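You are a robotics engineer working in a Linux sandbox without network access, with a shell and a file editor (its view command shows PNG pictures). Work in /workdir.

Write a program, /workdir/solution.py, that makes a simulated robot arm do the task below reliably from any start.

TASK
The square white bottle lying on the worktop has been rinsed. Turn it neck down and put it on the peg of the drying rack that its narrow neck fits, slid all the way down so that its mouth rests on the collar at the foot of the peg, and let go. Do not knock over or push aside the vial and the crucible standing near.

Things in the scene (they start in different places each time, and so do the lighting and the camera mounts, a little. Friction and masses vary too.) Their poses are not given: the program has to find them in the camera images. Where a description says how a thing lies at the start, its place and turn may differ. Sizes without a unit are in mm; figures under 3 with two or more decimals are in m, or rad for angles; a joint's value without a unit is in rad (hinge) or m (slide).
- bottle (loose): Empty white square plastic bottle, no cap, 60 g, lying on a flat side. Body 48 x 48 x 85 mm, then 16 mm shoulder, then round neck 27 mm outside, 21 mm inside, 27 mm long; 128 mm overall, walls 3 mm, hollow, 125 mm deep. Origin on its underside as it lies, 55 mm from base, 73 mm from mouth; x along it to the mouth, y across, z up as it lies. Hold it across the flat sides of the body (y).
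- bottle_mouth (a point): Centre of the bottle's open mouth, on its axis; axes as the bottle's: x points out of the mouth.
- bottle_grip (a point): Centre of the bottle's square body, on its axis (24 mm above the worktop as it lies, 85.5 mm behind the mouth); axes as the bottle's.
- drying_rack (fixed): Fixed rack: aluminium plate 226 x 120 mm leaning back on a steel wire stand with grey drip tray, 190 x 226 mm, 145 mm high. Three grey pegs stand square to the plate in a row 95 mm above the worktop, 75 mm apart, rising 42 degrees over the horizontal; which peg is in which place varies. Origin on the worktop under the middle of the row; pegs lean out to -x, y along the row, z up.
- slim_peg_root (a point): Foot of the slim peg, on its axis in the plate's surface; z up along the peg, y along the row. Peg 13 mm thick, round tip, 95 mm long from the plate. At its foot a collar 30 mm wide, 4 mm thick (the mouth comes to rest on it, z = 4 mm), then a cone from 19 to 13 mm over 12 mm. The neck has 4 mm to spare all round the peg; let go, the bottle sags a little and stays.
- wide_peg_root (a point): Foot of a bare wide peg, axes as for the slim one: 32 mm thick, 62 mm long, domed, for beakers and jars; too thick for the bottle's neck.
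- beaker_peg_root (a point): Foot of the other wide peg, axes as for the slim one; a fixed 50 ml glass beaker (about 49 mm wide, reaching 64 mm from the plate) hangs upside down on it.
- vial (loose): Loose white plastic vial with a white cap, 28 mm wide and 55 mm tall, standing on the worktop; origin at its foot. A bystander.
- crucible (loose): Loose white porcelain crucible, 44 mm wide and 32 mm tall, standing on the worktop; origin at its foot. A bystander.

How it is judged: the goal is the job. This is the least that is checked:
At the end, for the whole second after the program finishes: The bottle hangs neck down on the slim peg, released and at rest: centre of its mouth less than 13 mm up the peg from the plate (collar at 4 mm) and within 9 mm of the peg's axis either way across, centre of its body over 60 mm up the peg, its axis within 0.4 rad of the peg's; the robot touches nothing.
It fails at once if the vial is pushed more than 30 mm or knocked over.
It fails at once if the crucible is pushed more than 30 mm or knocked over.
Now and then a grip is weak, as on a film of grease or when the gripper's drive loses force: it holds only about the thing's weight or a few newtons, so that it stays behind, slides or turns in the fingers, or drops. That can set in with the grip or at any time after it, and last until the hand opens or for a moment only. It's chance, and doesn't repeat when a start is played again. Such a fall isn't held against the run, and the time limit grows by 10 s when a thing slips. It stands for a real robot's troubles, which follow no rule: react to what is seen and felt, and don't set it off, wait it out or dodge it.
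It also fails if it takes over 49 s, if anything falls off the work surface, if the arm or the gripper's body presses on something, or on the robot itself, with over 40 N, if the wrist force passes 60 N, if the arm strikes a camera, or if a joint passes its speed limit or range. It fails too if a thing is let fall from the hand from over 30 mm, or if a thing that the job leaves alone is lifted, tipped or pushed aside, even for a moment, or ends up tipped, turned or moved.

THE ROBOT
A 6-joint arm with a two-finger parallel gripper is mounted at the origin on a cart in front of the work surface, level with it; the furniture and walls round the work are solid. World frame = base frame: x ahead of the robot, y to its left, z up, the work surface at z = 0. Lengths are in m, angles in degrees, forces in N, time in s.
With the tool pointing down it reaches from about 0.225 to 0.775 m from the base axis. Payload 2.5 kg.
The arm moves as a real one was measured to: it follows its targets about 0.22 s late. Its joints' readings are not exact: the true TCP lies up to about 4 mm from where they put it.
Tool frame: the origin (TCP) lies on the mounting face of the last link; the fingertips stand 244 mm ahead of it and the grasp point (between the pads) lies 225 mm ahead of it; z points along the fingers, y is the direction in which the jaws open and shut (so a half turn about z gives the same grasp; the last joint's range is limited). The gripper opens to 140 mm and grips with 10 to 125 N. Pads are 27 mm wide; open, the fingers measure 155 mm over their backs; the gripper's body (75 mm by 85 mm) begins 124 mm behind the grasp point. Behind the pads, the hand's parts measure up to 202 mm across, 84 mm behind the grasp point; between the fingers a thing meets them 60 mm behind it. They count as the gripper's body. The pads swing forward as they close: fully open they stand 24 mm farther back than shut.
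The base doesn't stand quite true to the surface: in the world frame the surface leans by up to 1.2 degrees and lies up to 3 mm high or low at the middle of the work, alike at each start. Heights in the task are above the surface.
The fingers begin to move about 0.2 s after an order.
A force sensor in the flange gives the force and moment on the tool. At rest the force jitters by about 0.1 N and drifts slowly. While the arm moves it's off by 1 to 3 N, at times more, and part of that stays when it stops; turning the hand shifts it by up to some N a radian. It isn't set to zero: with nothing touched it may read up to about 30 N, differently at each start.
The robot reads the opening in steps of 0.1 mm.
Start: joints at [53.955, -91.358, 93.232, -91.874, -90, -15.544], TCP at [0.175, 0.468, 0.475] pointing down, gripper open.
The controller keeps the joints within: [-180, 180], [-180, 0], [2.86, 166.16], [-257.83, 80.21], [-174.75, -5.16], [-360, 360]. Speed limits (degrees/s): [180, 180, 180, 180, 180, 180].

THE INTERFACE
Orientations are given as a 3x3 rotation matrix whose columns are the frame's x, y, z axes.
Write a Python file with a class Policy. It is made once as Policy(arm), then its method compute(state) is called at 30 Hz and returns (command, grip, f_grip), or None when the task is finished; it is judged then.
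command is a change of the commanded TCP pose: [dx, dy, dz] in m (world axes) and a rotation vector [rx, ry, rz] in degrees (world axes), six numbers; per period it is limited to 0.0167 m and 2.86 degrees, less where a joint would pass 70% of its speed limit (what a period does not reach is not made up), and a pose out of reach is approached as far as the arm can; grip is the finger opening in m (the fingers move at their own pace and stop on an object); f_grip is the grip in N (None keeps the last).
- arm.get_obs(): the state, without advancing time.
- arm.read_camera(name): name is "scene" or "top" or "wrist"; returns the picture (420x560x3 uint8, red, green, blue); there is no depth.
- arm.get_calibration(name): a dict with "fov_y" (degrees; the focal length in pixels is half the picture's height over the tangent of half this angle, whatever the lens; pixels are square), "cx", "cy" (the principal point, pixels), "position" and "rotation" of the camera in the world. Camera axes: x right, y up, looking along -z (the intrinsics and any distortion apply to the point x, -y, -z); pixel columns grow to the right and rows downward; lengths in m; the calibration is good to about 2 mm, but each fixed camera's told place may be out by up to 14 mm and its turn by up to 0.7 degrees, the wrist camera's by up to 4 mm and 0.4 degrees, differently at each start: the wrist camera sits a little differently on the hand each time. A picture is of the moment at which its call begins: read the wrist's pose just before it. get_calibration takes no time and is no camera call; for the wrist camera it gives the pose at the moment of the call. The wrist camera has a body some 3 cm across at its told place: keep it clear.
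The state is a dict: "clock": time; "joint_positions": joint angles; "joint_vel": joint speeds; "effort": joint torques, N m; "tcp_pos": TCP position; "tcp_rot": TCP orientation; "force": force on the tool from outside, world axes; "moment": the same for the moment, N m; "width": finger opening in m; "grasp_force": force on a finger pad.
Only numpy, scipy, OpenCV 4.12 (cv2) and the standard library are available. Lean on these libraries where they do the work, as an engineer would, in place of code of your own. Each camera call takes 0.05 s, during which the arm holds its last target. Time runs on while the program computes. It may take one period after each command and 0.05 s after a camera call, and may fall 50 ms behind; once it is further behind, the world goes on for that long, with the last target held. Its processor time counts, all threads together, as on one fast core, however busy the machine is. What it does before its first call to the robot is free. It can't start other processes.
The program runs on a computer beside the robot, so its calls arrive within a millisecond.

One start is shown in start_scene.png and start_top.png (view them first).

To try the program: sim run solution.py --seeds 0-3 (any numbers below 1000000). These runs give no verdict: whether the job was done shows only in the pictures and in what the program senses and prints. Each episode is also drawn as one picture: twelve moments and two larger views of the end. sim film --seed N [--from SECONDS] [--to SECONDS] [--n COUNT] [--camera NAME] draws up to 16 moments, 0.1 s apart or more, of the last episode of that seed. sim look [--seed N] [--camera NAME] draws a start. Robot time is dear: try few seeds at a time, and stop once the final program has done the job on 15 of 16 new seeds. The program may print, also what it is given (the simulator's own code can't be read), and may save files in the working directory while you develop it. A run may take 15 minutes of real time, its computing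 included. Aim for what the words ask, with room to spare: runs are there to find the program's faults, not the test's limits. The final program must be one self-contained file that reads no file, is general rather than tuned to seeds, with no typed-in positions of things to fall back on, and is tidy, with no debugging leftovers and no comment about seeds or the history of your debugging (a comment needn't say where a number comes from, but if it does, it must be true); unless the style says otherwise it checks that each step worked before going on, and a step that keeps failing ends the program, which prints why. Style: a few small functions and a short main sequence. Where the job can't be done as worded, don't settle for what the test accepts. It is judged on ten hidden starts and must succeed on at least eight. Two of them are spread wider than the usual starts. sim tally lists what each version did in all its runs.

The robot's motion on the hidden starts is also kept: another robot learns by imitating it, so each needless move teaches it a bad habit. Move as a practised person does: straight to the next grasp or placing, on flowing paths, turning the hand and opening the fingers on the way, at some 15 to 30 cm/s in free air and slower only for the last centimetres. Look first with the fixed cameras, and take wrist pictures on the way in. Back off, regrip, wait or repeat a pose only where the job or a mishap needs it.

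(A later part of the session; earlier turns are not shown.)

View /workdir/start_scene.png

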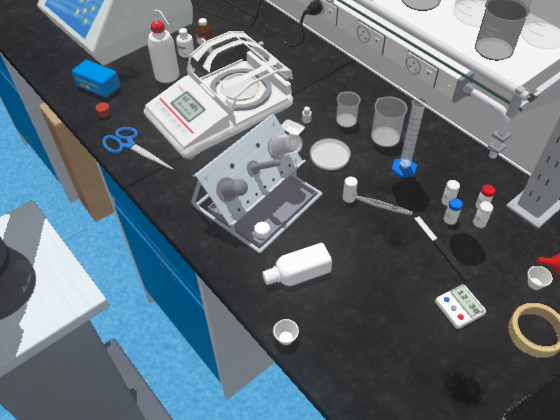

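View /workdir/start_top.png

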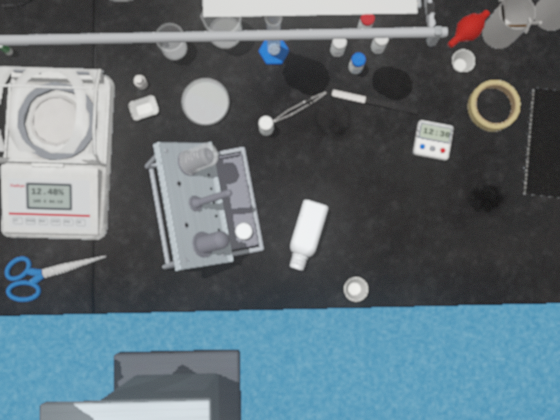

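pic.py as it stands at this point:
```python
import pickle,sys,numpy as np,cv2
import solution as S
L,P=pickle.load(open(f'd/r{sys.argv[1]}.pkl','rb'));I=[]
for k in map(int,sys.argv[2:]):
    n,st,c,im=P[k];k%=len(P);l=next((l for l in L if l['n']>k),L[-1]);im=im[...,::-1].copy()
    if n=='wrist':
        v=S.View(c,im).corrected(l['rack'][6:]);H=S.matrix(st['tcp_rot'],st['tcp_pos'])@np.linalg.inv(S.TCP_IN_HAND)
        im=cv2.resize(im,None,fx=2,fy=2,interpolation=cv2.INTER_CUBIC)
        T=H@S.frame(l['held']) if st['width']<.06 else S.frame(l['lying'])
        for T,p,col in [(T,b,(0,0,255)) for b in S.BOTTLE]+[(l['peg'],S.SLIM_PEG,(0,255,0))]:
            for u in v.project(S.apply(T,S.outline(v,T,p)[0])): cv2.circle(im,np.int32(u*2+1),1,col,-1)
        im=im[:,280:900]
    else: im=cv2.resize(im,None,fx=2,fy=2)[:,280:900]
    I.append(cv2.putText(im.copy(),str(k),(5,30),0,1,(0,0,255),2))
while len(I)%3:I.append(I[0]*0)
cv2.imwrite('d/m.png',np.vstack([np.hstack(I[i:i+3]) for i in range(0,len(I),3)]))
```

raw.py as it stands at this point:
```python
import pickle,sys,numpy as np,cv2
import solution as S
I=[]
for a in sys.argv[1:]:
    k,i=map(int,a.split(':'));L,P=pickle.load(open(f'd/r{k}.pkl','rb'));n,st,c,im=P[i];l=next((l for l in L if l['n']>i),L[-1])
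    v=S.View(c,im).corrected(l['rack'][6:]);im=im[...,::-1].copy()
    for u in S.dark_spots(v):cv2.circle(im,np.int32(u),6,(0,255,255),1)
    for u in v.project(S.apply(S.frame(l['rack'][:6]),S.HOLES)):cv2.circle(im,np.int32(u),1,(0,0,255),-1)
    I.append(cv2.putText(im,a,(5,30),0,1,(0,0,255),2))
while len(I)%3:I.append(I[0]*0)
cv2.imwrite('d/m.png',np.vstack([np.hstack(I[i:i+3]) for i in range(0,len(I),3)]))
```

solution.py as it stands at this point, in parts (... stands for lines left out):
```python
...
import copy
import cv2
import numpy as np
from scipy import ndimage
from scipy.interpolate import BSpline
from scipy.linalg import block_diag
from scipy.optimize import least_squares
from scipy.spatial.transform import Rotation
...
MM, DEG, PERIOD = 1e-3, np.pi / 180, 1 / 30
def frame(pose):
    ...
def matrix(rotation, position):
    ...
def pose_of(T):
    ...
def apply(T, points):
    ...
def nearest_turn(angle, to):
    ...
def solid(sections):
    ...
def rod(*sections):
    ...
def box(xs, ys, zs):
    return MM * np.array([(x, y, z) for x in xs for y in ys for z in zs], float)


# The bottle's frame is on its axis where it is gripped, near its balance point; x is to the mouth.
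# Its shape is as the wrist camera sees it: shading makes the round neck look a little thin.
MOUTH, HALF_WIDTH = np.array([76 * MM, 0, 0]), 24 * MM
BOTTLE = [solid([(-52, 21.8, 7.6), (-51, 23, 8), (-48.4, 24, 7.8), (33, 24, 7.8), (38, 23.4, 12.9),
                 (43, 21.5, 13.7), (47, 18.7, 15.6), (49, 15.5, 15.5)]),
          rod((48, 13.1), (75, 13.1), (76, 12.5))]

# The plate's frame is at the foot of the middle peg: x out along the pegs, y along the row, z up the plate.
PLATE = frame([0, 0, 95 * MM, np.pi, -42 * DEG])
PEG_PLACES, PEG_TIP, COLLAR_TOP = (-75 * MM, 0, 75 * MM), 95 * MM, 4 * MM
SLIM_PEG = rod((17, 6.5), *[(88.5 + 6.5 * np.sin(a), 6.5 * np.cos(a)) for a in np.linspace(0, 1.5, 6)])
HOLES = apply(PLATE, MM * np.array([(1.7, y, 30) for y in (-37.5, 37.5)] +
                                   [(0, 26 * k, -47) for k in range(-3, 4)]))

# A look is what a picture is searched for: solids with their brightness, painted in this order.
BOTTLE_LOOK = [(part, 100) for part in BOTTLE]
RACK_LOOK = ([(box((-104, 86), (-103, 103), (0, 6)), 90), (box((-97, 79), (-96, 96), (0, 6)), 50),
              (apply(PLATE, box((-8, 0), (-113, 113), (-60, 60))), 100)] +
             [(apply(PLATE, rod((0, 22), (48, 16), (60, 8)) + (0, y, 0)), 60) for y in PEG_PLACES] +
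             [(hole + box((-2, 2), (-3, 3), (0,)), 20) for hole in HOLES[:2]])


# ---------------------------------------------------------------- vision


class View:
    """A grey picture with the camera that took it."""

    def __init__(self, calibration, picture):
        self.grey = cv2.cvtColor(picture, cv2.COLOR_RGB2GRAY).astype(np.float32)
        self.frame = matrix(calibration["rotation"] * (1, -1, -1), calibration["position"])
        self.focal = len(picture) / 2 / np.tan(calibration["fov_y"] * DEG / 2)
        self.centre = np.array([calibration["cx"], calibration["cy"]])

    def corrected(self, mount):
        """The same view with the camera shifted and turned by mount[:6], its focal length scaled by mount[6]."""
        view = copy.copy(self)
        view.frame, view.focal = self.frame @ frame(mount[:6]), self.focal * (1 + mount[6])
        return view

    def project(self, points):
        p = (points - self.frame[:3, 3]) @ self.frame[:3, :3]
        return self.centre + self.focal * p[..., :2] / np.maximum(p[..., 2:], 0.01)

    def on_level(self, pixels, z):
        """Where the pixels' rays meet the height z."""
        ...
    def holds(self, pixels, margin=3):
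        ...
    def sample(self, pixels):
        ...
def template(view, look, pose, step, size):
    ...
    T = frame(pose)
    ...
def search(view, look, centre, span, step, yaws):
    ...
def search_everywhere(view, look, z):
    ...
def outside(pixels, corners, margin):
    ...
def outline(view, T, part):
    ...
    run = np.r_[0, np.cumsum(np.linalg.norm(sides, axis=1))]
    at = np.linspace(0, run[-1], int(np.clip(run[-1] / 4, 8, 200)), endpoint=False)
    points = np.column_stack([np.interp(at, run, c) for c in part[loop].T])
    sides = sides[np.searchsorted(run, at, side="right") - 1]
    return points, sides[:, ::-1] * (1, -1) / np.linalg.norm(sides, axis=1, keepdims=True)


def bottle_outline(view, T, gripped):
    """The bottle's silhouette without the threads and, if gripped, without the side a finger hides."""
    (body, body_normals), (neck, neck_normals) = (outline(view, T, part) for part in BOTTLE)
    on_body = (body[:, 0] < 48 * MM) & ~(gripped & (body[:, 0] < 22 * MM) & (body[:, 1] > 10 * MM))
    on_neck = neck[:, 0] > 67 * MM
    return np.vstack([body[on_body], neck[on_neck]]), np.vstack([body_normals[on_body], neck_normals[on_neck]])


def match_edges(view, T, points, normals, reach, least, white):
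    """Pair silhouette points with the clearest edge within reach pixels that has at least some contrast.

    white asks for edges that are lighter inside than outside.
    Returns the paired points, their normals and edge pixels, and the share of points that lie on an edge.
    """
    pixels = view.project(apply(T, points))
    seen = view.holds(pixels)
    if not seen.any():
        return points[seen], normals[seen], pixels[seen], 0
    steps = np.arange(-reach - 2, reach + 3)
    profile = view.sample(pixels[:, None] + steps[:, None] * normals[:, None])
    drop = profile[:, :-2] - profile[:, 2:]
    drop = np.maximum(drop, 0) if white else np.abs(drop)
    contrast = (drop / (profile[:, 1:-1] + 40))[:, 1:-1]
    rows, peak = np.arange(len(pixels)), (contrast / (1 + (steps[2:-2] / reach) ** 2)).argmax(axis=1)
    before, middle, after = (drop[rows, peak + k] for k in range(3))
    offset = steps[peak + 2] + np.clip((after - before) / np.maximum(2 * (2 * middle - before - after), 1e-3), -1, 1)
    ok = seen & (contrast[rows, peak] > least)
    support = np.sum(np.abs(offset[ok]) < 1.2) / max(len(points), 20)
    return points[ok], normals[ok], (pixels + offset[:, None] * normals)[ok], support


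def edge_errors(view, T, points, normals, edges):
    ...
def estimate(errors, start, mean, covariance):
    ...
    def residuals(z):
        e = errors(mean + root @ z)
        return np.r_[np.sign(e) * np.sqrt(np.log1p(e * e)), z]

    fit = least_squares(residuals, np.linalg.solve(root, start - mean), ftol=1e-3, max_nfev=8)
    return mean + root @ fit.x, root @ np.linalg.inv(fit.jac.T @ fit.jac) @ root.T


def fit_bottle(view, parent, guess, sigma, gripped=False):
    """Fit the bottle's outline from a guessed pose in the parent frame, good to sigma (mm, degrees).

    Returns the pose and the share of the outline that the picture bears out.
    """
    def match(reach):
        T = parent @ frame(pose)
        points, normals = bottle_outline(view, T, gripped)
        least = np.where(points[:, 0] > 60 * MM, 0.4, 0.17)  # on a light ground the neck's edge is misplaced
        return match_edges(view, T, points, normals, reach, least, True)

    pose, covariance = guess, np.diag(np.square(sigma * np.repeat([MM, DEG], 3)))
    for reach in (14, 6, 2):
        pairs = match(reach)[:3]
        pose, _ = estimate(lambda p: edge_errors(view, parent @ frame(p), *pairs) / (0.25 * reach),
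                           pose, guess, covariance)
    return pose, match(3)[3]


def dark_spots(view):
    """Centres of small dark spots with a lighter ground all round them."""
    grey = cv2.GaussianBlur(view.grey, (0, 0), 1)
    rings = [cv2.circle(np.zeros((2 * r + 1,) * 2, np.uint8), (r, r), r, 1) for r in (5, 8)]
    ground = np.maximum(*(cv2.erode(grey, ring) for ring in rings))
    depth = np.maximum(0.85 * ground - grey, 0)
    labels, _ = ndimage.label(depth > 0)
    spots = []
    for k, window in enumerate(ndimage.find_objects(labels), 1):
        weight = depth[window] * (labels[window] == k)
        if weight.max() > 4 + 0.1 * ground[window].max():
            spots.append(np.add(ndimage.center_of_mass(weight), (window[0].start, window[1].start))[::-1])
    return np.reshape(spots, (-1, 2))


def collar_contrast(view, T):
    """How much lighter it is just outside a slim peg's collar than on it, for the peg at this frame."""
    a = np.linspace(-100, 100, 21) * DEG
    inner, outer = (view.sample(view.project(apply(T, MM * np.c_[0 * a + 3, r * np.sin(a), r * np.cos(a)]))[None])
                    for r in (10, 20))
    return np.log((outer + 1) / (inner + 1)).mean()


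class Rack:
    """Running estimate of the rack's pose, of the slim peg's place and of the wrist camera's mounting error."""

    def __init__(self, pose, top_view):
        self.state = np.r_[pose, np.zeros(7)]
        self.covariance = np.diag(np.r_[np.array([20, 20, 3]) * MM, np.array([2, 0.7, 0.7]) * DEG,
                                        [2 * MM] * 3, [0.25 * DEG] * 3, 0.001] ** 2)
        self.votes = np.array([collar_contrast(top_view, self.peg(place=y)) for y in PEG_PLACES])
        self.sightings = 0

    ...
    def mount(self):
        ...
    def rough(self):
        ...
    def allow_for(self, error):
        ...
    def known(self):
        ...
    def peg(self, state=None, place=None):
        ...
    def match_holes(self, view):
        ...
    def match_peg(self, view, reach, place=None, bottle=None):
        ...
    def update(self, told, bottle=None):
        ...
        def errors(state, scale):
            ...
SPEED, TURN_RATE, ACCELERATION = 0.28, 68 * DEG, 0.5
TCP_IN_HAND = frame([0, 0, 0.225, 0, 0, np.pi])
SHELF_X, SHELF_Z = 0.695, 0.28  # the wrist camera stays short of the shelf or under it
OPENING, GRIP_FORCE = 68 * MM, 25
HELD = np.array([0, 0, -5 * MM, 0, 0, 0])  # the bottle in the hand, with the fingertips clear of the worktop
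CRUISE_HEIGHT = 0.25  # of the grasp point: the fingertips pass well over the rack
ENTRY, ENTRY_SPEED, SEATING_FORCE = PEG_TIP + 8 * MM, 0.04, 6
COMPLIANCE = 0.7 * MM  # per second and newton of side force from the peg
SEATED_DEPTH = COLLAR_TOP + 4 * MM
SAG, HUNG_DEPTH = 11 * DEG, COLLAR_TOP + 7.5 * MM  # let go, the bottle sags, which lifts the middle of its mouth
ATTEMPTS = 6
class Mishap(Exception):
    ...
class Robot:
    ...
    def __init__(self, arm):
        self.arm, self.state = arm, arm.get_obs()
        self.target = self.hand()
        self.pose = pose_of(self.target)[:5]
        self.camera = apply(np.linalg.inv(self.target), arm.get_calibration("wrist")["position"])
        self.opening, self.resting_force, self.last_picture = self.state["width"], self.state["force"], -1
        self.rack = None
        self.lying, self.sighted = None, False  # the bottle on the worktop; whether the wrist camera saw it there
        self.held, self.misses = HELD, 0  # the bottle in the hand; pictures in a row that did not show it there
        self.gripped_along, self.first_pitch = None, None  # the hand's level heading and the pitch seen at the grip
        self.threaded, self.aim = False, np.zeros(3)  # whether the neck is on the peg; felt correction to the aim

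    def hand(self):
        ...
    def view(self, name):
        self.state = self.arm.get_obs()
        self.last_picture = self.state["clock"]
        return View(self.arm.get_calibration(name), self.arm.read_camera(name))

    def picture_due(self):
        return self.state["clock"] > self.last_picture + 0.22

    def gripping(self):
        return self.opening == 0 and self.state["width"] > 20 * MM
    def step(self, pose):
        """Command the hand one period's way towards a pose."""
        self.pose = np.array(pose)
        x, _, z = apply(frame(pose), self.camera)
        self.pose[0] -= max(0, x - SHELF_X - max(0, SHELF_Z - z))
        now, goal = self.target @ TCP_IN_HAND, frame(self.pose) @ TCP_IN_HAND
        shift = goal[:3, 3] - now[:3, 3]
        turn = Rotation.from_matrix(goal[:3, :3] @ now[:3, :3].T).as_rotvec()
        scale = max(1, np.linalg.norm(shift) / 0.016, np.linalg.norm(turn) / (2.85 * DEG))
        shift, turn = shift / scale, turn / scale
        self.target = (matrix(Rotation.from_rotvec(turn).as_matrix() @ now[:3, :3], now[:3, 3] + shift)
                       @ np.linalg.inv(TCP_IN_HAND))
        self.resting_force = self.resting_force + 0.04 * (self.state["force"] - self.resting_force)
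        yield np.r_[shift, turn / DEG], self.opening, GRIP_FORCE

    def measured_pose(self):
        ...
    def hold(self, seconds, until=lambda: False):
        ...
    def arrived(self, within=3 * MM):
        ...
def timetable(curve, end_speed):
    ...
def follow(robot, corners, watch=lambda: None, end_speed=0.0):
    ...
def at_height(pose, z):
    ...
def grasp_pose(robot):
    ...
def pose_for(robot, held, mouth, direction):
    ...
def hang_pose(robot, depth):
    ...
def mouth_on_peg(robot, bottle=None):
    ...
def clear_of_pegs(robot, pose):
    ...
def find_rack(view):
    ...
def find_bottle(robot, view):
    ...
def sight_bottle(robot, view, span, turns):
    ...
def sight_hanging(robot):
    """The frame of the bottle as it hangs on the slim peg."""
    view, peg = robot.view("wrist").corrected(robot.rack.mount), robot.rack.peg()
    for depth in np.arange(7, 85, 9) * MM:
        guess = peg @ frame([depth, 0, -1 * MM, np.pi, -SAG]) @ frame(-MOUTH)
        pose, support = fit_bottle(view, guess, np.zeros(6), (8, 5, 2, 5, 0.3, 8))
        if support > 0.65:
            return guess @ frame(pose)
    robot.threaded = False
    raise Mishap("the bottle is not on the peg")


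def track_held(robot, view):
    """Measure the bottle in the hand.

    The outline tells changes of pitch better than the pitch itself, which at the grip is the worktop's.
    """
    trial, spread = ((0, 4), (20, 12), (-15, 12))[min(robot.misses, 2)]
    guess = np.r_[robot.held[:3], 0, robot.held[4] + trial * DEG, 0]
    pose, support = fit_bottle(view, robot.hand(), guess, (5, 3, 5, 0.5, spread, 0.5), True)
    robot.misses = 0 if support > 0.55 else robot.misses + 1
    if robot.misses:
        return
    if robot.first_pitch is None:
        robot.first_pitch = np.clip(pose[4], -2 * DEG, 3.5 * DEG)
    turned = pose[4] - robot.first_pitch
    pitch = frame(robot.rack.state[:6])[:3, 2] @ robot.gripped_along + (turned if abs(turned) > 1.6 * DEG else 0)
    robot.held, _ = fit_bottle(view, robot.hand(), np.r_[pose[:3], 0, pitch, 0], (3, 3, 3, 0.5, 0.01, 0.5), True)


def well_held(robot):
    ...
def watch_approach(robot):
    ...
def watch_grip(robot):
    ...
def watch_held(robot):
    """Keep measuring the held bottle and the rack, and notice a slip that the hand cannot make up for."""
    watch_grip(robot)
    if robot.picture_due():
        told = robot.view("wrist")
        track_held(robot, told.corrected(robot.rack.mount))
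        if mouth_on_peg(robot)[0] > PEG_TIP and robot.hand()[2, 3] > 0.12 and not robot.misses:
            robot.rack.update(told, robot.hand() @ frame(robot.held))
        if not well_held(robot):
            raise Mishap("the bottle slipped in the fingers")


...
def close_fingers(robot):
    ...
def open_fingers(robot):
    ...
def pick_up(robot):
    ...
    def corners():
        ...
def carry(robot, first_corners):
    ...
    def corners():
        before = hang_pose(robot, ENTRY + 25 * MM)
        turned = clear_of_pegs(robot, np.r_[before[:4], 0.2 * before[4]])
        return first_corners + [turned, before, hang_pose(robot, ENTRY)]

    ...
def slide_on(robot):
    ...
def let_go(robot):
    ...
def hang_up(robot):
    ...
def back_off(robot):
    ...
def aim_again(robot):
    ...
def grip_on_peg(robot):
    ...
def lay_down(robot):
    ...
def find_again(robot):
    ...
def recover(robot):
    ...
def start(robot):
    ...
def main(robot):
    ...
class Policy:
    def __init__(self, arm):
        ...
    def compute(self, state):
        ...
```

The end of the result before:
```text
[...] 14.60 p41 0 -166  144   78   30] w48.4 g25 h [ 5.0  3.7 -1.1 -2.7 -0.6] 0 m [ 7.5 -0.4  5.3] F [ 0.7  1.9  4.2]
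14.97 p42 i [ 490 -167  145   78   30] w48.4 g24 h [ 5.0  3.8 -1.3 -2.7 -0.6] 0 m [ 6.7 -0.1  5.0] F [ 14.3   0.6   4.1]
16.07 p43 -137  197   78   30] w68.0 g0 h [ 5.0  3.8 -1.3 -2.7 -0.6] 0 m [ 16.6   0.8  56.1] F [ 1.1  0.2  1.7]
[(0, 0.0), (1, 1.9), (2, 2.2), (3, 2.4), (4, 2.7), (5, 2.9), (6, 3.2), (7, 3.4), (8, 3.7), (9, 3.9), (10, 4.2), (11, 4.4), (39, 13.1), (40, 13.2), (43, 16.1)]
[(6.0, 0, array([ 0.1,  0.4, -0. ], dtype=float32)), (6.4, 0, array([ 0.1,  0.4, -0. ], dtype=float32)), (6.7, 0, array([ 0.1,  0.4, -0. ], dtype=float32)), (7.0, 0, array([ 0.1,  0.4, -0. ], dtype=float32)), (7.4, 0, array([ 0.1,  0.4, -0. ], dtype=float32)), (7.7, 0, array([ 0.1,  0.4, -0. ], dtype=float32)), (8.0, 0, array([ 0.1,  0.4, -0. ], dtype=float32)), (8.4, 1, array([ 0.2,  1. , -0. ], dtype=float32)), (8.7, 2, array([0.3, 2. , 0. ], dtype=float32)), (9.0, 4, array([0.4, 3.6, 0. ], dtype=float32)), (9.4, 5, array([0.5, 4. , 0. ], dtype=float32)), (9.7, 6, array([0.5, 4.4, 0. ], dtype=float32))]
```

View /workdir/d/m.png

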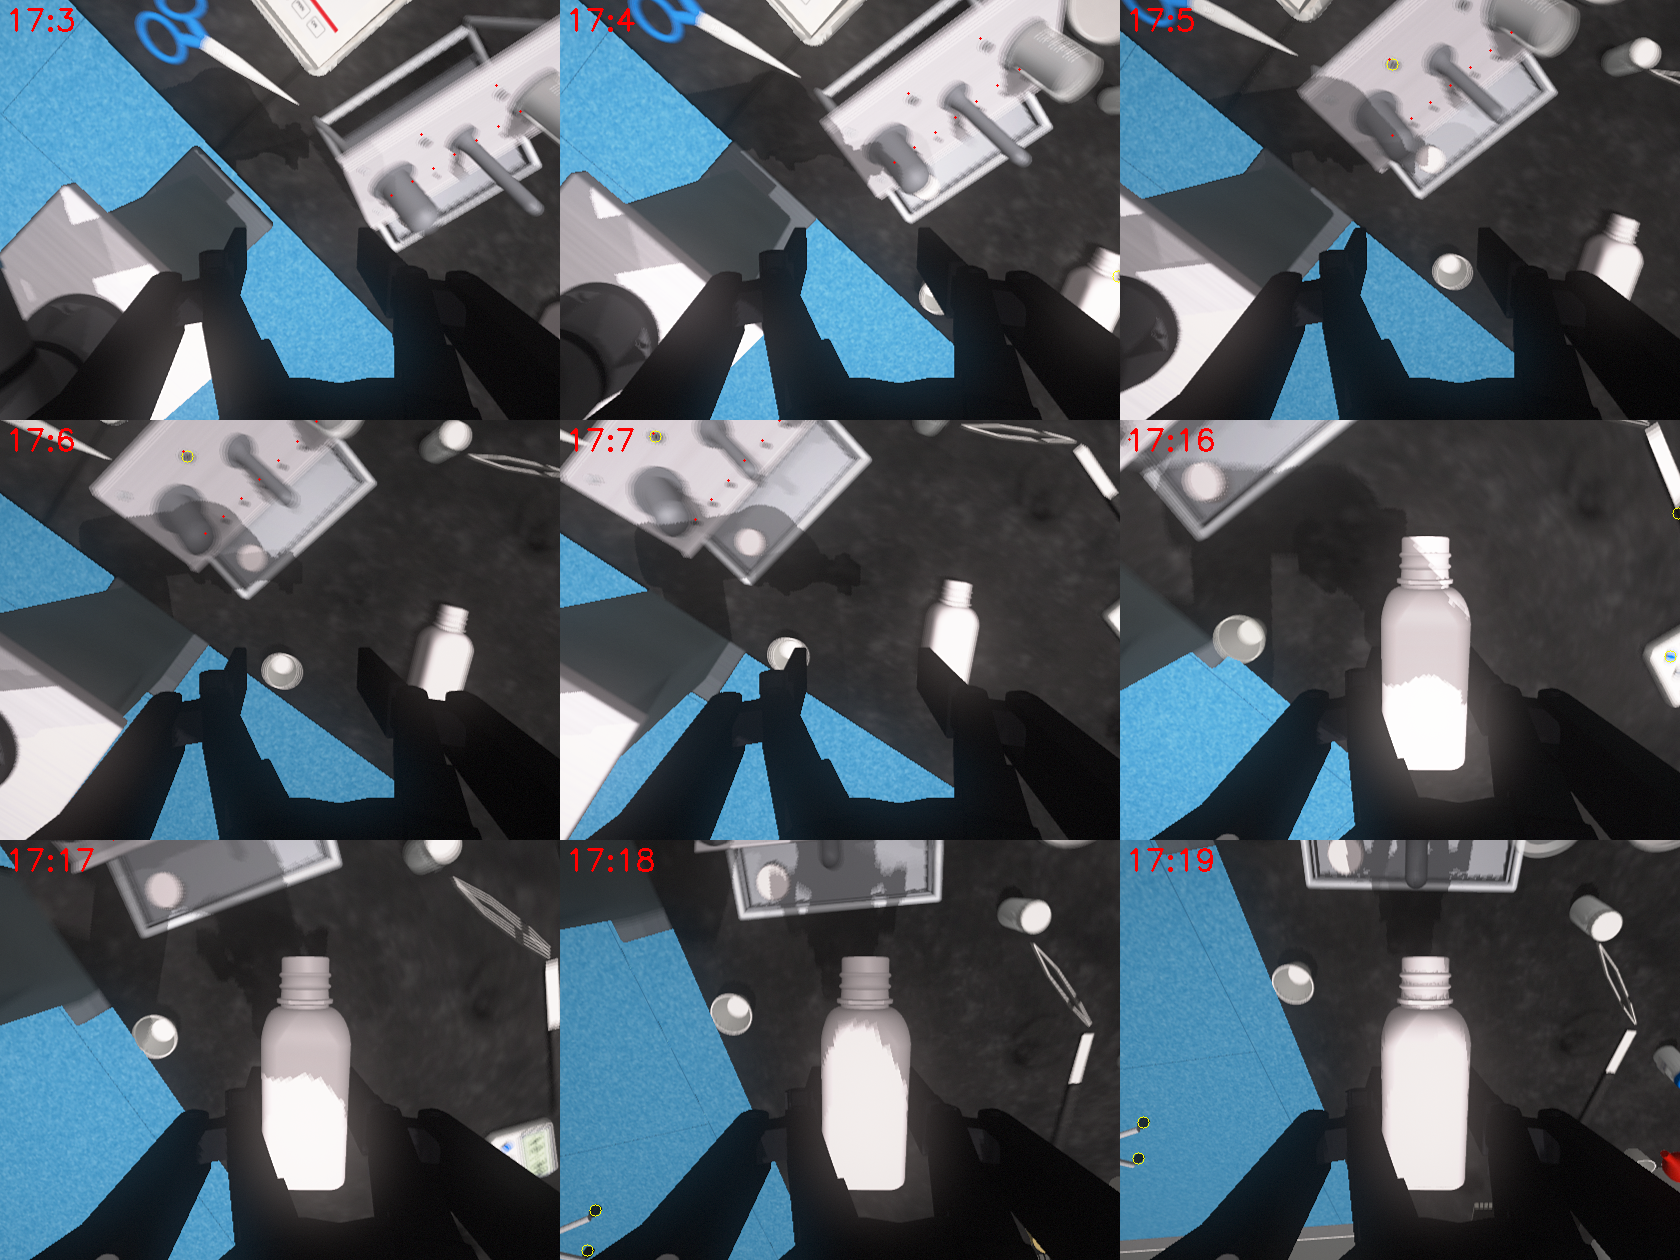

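```bash
cd /workdir; cp solution.py v2.py; python3 - <<'E'
s=open('solution.py').read()
def rep(a,b):
    global s
    assert s.count(a)==1,(a,s.count(a)); s=s.replace(a,b)
rep("(0, 0), 1)\n","(0, 0), 1.3)\n")
rep("for r in (5, 8)]","for r in (6, 9)]")
rep("np.maximum(0.85 * ground - grey, 0)","np.maximum(0.95 * ground - grey, 0) * (ground > 60)")
rep("if weight.max() > 4 + 0.1 * ground[window].max():","if weight.max() > 0.05 * ground[window].max():")
rep("        weight = depth[window] * (labels[window] == k)\n","        weight = depth[window] * (labels[window] == k)\n")
rep("center_of_mass(weight)","center_of_mass(weight ** 2)")
open('solution.py','w').write(s)
E
cat > t8.py <<'E'
import pickle,time,v2
from solution import *
np.set_printoptions(precision=2,suppress=True,linewidth=200,sign=' ',floatmode='fixed')
def Tm(st):return matrix(st['tcp_rot'],st['tcp_pos'])
for k in range(19):
    L,P=pickle.load(open(f'd/r{k}.pkl','rb'));x0=L[-1]['rack'];o=np.zeros((2,2),int);obs=[];ck=np.array([l['st']['clock'] for l in L])
    for n,st,c,im in P[1:]:
        if n!='wrist' or st['tcp_rot'][2,2]>-.9:continue
        v0=View(c,im);v=v0.corrected(x0[6:]);uv=v.project(apply(frame(x0[:6]),HOLES))
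        for j,f in enumerate((v2.dark_spots,dark_spots)):
            t=time.process_time();sp=f(v);t=time.process_time()-t
            if len(sp):D=np.linalg.norm(sp[:,None]-uv,axis=2);d=D.min(1);o[j]+=(d<8).sum(),(d>=8).sum()
        if len(sp) and (d<8).sum()>=3:
            pv=L[np.searchsorted(ck,st['clock']-.02)-1]['st'];C=np.linalg.inv(Tm(st))@v0.frame
            obs.append((v0,HOLES[D.argmin(1)[d<8]],sp[d<8],pose_of(np.linalg.inv(v0.frame)@Tm(pv)@C)/(st['clock']-pv['clock'])))
    def res(x,w):return np.r_[np.concatenate([(v.corrected(x[6:13]+np.r_[m,0]*x[13]).project(apply(frame(x[:6]),h))-s).ravel() for v,h,s,m in obs]),x[6:9]*150,x[9:12]*70,x[12]*300,x[13]*w]
    r=[least_squares(res,np.r_[x0,0],args=(w,),loss='cauchy',f_scale=.4,x_scale=1e-3) for w in (1e5,10)]
    print(k,o.ravel(),'%.0fms'%(t*1e3),'cost %.1f %.1f lag %.1f'%(r[0].cost,r[1].cost,r[1].x[13]*1e3),r[0].x[6:9]*1e3,r[1].x[6:9]*1e3,x0[6:9]*1e3)
E
python3 t8.py; python3 pic.py 17 38 39 43
```

View /workdir/d/m.png

```text
0 [  57   37   58  105] 7ms cost 4.4 4.4 lag -0.3 [ 2.58 -2.17 -0.67] [ 2.43 -2.21 -0.73] [ 2.23 -0.99  0.41]
1 [  70   37   73  145] 7ms cost 4.1 3.9 lag 1.0 [-2.62  0.17  1.44] [-2.58  0.42  1.57] [-1.80  0.35  1.94]
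2 [  29    9   31  120] 5ms cost 1.1 1.1 lag -0.8 [-0.55  0.22 -0.63] [-0.18 -0.14 -0.36] [ 0.70  2.48 -1.80]
3 [  55   28   63  109] 5ms cost 6.9 4.9 lag 4.6 [-1.13  0.52  0.64] [-1.51 -6.74 -0.24] [-0.12 -0.27  0.56]
4 [  83   36   84  187] 4ms cost 5.0 5.0 lag 0.3 [-1.92 -0.24  2.84] [-1.82 -0.03  3.22] [-2.13 -0.94  2.94]
5 [  79   47   81  190] 5ms cost 3.8 3.6 lag 0.6 [-0.12  0.06  1.79] [ 0.01  0.52  1.64] [ 0.49 -0.41  1.71]
6 [ 100   80  101  257] 7ms cost 5.4 5.3 lag 0.3 [-2.74  2.15  0.27] [-2.75  2.14  0.27] [ 0.11  1.79  0.82]
7 [  48   20   52  133] 7ms cost 4.4 2.8 lag 4.3 [ 0.04 -0.23 -0.70] [-0.67 -0.81 -0.09] [ 1.17 -1.48  1.43]
8 [ 110   53  113  177] 5ms cost 5.1 4.9 lag 0.3 [ 0.65 -1.54 -3.40] [ 0.46 -1.32 -3.22] [ 1.83 -2.21 -0.42]
9 [  61   36   83  193] 5ms cost 16.3 7.1 lag 9.8 [ 0.55 -5.94 -0.20] [-0.18 -5.74 -0.22] [ 1.25 -1.09  1.21]
10 [ 203   66  210  307] 6ms cost 22.8 10.4 lag 4.6 [-1.61 -6.56 -3.20] [-1.56 -1.96  1.49] [-2.05 -1.00  1.63]
11 [  35   34   36  117] 4ms cost 1.6 1.5 lag 1.0 [ 0.26 -1.19  0.43] [ 0.44 -1.16  0.58] [ 0.55  0.31  2.25]
12 [  39   16   41  115] 4ms cost 2.0 2.0 lag -0.7 [-1.50 -3.91  0.13] [-1.02 -2.63 -0.03] [-0.18 -0.88  1.38]
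13 [  77   59   79  190] 5ms cost 4.0 3.9 lag 0.7 [-2.24 -1.39  3.88] [-1.56 -1.42  5.00] [-1.28 -1.06  1.69]
14 [  36   19   38  104] 4ms cost 3.7 3.7 lag -0.1 [ 1.88  1.57  1.48] [ 1.85  1.66  1.49] [ 0.90  0.26  3.12]
15 [ 42  14  43  63] 5ms cost 3.5 2.6 lag 5.6 [-0.76 -2.67 -0.44] [-1.84 -1.15 -0.40] [-2.59 -1.21  1.10]
16 [ 33   7  38  75] 5ms cost 2.2 2.2 lag -0.8 [ 1.02 -2.99 -0.39] [ 0.78 -2.97 -0.38] [ 0.95 -1.95  1.70]
17 [  21   28   48  116] 7ms cost 7.7 4.7 lag 12.1 [-2.25  0.53  5.82] [ 2.16 -2.34  4.00] [ 0.18 -0.03  3.72]
18 [  43   22   48  103] 4ms cost 5.5 2.5 lag 6.4 [-0.29  3.34  0.52] [ 0.82 -2.84 -0.71] [-0.77  0.15  1.60]
```

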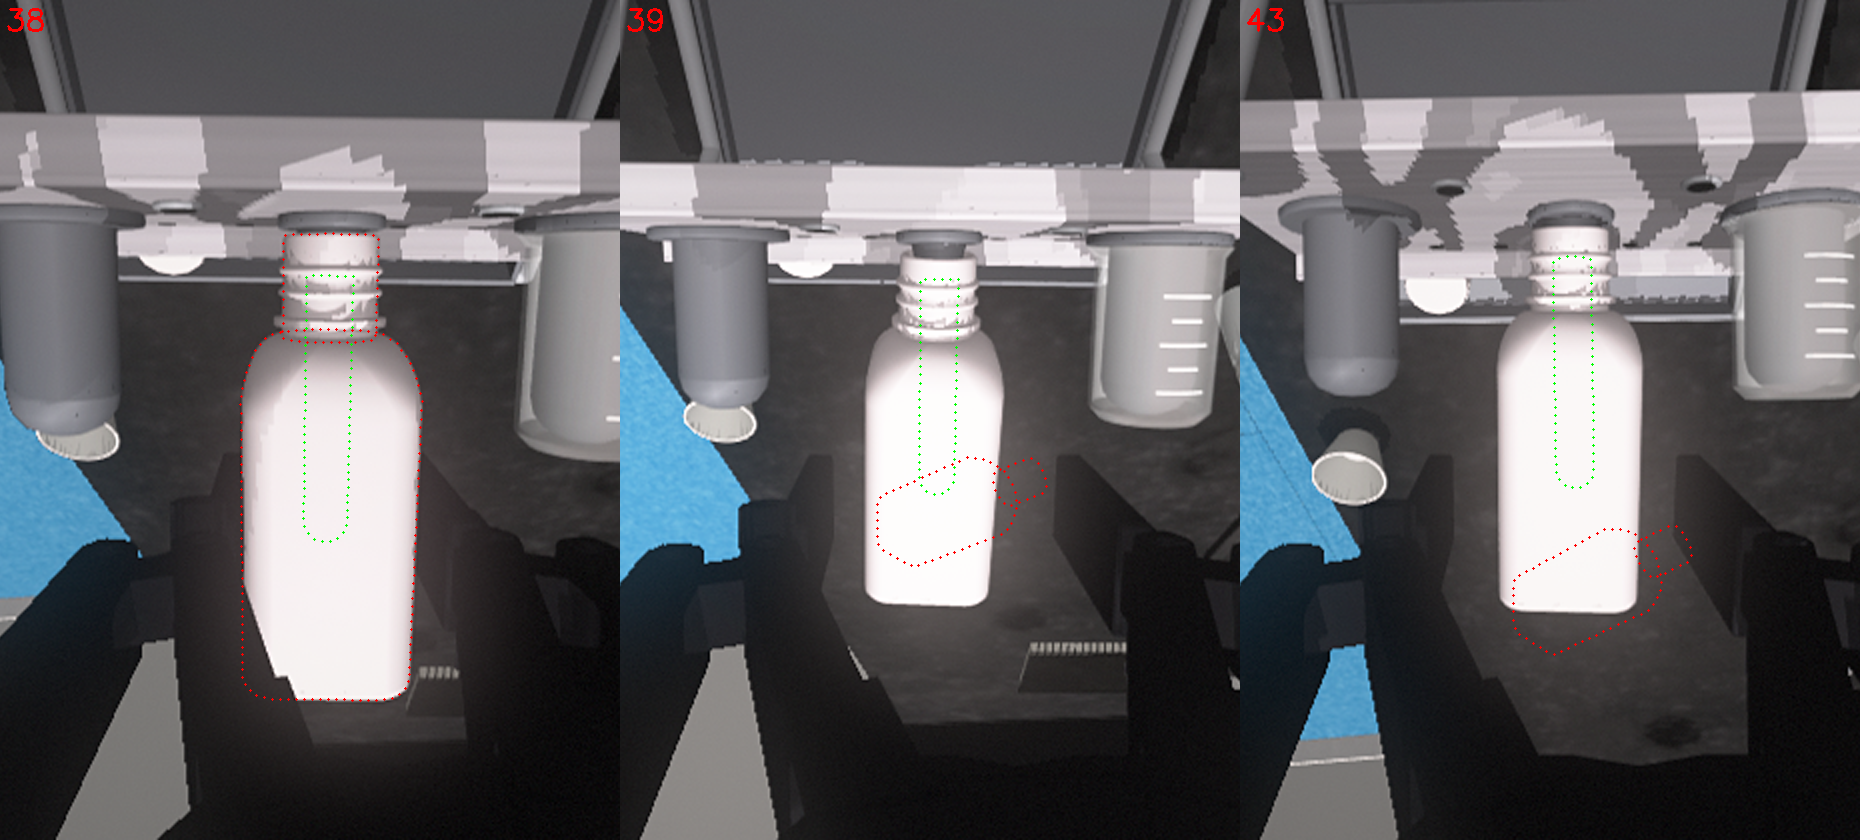

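```bash
cd /workdir; python3 - <<'E'
s=open('solution.py').read()
def rep(a,b,n=1):
    global s
    assert s.count(a)==n,(a,s.count(a)); s=s.replace(a,b)
def cut(a,b,new):
    global s
    i=s.index(a);j=s.index(b,i);s=s[:i]+new+s[j:]
# exposure lag
rep('''    """A grey picture with the camera that took it."""

    def __init__(self, calibration, picture):
''','''    """A grey picture with the camera that took it, and that camera's velocity in its own frame."""

    def __init__(self, calibration, picture):
        self.velocity = np.zeros(6)
''')
cut("    def corrected","    def project",'''    def corrected(self, mount):
        """The same view with the camera shifted and turned by mount[:6], and set back by mount[6] seconds."""
        view = copy.copy(self)
        view.frame = self.frame @ frame(mount[:6] - mount[6] * self.velocity)
        return view

''')
rep("[0.25 * DEG] * 3, 0.001] ** 2)","[0.25 * DEG] * 3, 0.006] ** 2)")
rep("self.state = np.r_[pose, np.zeros(7)]","self.state = np.r_[pose, np.zeros(6), 0.004]")
rep('''    """Running estimate of the rack's pose, of the slim peg's place and of the wrist camera's mounting error."""''','''    """Running estimate of the rack's pose and the slim peg's place.

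    With them goes the wrist camera's mount: the error in its told pose, and the lag of its exposure.
    """''')
rep('''        self.state = self.arm.get_obs()
        self.last_picture = self.state["clock"]
        return View(self.arm.get_calibration(name), self.arm.read_camera(name))
''','''        self.state = self.arm.get_obs()
        self.last_picture = self.state["clock"]
        view = View(self.arm.get_calibration(name), self.arm.read_camera(name))
        earlier_hand, earlier_clock = self.earlier
        if name == "wrist" and self.last_picture > earlier_clock:
            earlier_camera = earlier_hand @ np.linalg.inv(self.hand()) @ view.frame
            view.velocity = pose_of(np.linalg.inv(earlier_camera) @ view.frame) / (self.last_picture - earlier_clock)
        return view
''')
rep("        self.rack = None\n","        self.earlier = self.target, self.state[\"clock\"]\n        self.rack = None\n")
rep("        yield np.r_[shift, turn / DEG]","        self.earlier = self.hand(), self.state[\"clock\"]\n        yield np.r_[shift, turn / DEG]")
rep("        track_held(robot, told.corrected(robot.rack.mount))","        track_held(robot, told.corrected(np.r_[robot.rack.mount[:6], 0]))  # it moves with the camera: no lag")
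# which parts of the outline count
cut("def bottle_outline","def match_edges",'''def bottle_outline(view, T, where):
    """The bottle's silhouette without the threads, and without what is hidden in the "hand" or on the "peg"."""
    (body, body_normals), (neck, neck_normals) = (outline(view, T, part) for part in BOTTLE)
    behind_finger = (where == "hand") & (body[:, 0] < 22 * MM) & (body[:, 1] > 10 * MM)
    on_body = (body[:, 0] < 48 * MM) & ~behind_finger
    on_neck = (neck[:, 0] > 67 * MM) & (where != "peg")
    return np.vstack([body[on_body], neck[on_neck]]), np.vstack([body_normals[on_body], neck_normals[on_neck]])


''')
rep("sigma, gripped=False):",'sigma, where="worktop"):')
rep("bottle_outline(view, T, gripped)","bottle_outline(view, T, where)")
rep("0.5), True)",'0.5), "hand")',2)
rep("(8, 5, 2, 5, 0.3, 8))",'(8, 5, 2, 5, 0.3, 8), "peg")')
rep("np.r_[before[:4], 0.2 * before[4]]","np.r_[before[:4], 0]")
open('solution.py','w').write(s)
E
cat > replay.py <<'E'
import pickle,sys
from solution import *
np.set_printoptions(precision=1,suppress=True,linewidth=200,sign=' ',floatmode='fixed')
U=np.r_[[1e3]*3,[1/DEG]*3]
class Arm:
    def get_obs(s):return s.p[1]
    def get_calibration(s,n):return s.p[2]
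    def read_camera(s,n):return s.p[3]
for k in map(int,sys.argv[1:]):
    L,P=pickle.load(open(f'd/r{k}.pkl','rb'));ck=np.array([l['st']['clock'] for l in L]);a=Arm();a.p=P[1];r=Robot(a);v=View(*P[0][2:]);r.rack=find_rack(v);find_bottle(r,v);first=True;ms=[];ap='';su=[]
    for i,p in enumerate(P[1:],1):
        a.p=p;r.state=p[1];l=next((l for l in L if l['n']>i),L[-1]);pv=L[np.searchsorted(ck,p[1]['clock']-.02)-1];r.earlier=pv['hand'],pv['st']['clock']
        if p[0]!='wrist':continue
        if p[1]['width']>.06 and not first:
            r.threaded=True;b=sight_hanging(r);v=r.view('wrist').corrected(r.rack.mount);hang=[mouth_on_peg(r,b)*1e3]
            for sg in (8,14):
                g=r.rack.peg()@frame([.007,0,-.001,np.pi,-sg*DEG])@frame(-MOUTH);q,s=fit_bottle(v,g,np.zeros(6),(8,5,2,5,.01,8),'peg');hang.append((mouth_on_peg(r,g@frame(q))*1e3)[::2])
            break
        elif p[1]['width']>.06:
            if 'pick_up' not in l['ph'] or ('recover' in l['ph']):continue
            r.last_picture=-1;r.pose=l['q'];watch_approach(r);ap+='%d%s'%(r.rack.sightings,'s' if r.sighted else '')
        else:
            if first:r.opening=0;r.gripped_along=r.hand()[:3,0];first=False
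            r.last_picture=-1;watch_held(r);m=mouth_on_peg(r)
            if m[0]>.1:kn=bool(r.rack.known()),r.rack.votes.copy()
            if m[0]<.1 and abs(m[2])<.01:ms.append(m*1e3)
    print(k,ap,*kn,'lag %.0f'%(r.rack.mount[6]*1e3),r.rack.mount[:3]*1e3,ms[0][1:],ms[-3][1:],ms[-1],'hang',*hang)
E
python3 replay.py $(seq 0 18)
```

```text
0 001234s5s5s5s5s True [ 8.2  0.6  0.3] lag -0 [ 1.8 -1.6  1.3] [-0.3  3.9] [-0.0  2.8] [ 4.3 -0.2  2.2] hang [ 6.7 -0.2 -0.1] [ 5.9 -4.1] [ 8.5  3.8]
1 12345s5s6s6s6s True [ 0.7  9.3  0.9] lag 1 [-1.5  0.7  1.5] [-0.1  3.4] [-0.2  2.6] [ 5.4 -0.3  2.5] hang [ 6.9 -0.2  0.1] [ 5.9 -4.0] [ 8.7  4.1]
2 001234s5s5s5s True [ 6.1  0.5  0.4] lag 1 [-0.3  0.3 -0.8] [-0.1  4.7] [-0.0  3.4] [ 5.8 -0.1 -0.1] hang [ 8.0 -0.4 -1.3] [ 7.0 -5.3] [ 9.8  2.2]
3 012345s6s7s7s7s True [ 0.4  5.6  0.2] lag 5 [-0.3 -2.0 -0.0] [-0.7  5.7] [-0.9  4.0] [ 4.5 -1.2  4.2] hang [ 8.1 -0.6  1.9] [ 7.2 -2.3] [ 10.2   5.6]
4 0123s4s4s4s4s True [  0.9  11.2   0.8] lag 0 [-1.8 -0.8  2.9] [ 0.2 -2.8] [ 0.3 -2.8] [ 4.4  0.3 -3.0] hang [ 7.1  0.1 -0.6] [ 6.4 -5.2] [ 9.4  3.2]
5 01234s5s5s5s5s True [ 1.1  9.8  0.8] lag 0 [ 0.5 -0.3  1.6] [-0.0 -0.3] [-0.0  0.1] [ 4.6 -0.0 -0.2] hang [ 7.3  0.0 -0.7] [ 6.4 -4.8] [ 9.4  3.2]
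6 123456s7s7s True [ 0.9  7.0  0.1] lag 1 [ 0.0  0.7  1.4] [ 0.1  0.5] [ 0.1  0.6] [ 4.4  0.1  0.5] hang [ 8.3 -0.3  0.1] [ 7.2 -3.8] [ 10.3   4.1]
7 012345s6s6s6s True [ 0.6  6.3  0.1] lag 4 [-0.5 -0.8  0.9] [ 0.0  0.4] [-0.2  0.4] [ 4.3 -0.2  0.3] hang [ 7.6 -0.1 -0.4] [ 6.7 -4.4] [ 9.3  3.8]
8 01s2s3s3s True [ 0.5  3.7  0.2] lag -0 [ 1.1 -2.2 -0.3] [-0.0  0.4] [ 0.3 -0.2] [ 4.1  0.4 -0.3] hang [ 7.2  0.4  0.5] [ 6.1 -3.4] [ 9.2  4.6]
9 012345s6s6s True [ 0.4  0.4  4.7] lag 7 [ 0.8 -1.8 -0.5] [ 0.4 -0.3] [ 0.6 -1.6] [ 4.6  0.7 -1.9] hang [ 8.3  0.2  0.4] [ 7.4 -3.8] [ 10.4   4.3]
10 0001s2s2s True [ 7.8  0.5  0.0] lag 4 [-1.6 -1.7  0.4] [ 0.1 -0.2] [ 0.2 -0.0] [ 4.6  0.2 -0.0] hang [ 6.4 -0.3  5.8] [ 6.4  3.4] [ 7.2  7.8]
11 00123456s6s6s6s6s True [ 6.3  0.6  0.4] lag 1 [ 0.5  0.2  1.9] [-0.0  0.3] [ 0.1  0.4] [ 4.3  0.2  0.1] hang [ 7.3 -0.3  0.0] [ 6.1 -3.7] [ 9.2  4.1]
12 00000s1s2s2s2s True [ 0.2  5.6  0.5] lag 0 [-0.3 -1.0  1.3] [-0.0 -0.2] [ 0.1 -0.4] [ 4.2  0.0 -0.2] hang [ 7.2 -0.2  0.9] [ 6.3 -3.2] [ 9.3  4.7]
13 0001234s5s6s6s6s True [ 7.7  0.9  0.5] lag 0 [-1.3 -1.0  1.5] [ 0.1  0.2] [-0.0  0.3] [ 4.5 -0.1  0.1] hang [ 7.1 -0.3  0.2] [ 6.2 -3.9] [ 8.9  4.5]
14 000012s3s4s4s4s True [ 0.3  0.3  4.3] lag 0 [ 0.8  0.1  3.2] [ 0.1 -0.3] [ 0.1 -0.1] [ 4.2 -0.1 -0.4] hang [ 7.3 -0.7 -1.4] [ 6.2 -5.5] [ 8.7  3.3]
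15 00001s2s2s2s2s True [ 8.0  0.5  0.2] lag 5 [-1.9 -1.3  0.6] [ 0.1  0.2] [ 0.3 -1.0] [ 4.3  0.3 -1.4] hang [ 7.0 -0.0  0.8] [ 6.1 -3.6] [ 7.4  8.0]
16 0123456s7s7s7s7s True [ 7.0  0.5  0.3] lag 0 [ 0.8 -1.7  1.6] [ 0.0 -0.3] [ 0.2  0.2] [ 4.4  0.2  0.1] hang [ 7.4 -0.4 -0.6] [ 6.3 -4.4] [ 9.3  3.4]
17 00012345s5s5s5s True [  1.1  10.7   0.2] lag 11 [ 4.0 -0.9  1.9] [-0.2 -1.2] [ 0.0 -0.3] [ 5.6 -0.1 -0.2] hang [ 9.4 -0.4 -0.1] [ 8.1 -3.7] [ 11.3   4.0]
18 000001s2s3s3s3s True [ 0.4  0.1  4.8] lag 6 [-0.3 -1.3  2.0] [ 0.9 -1.8] [ 0.1 -1.5] [ 4.5  0.0 -1.3] hang [ 7.4 -0.6  0.4] [ 6.6 -3.8] [ 9.3  4.7]
```

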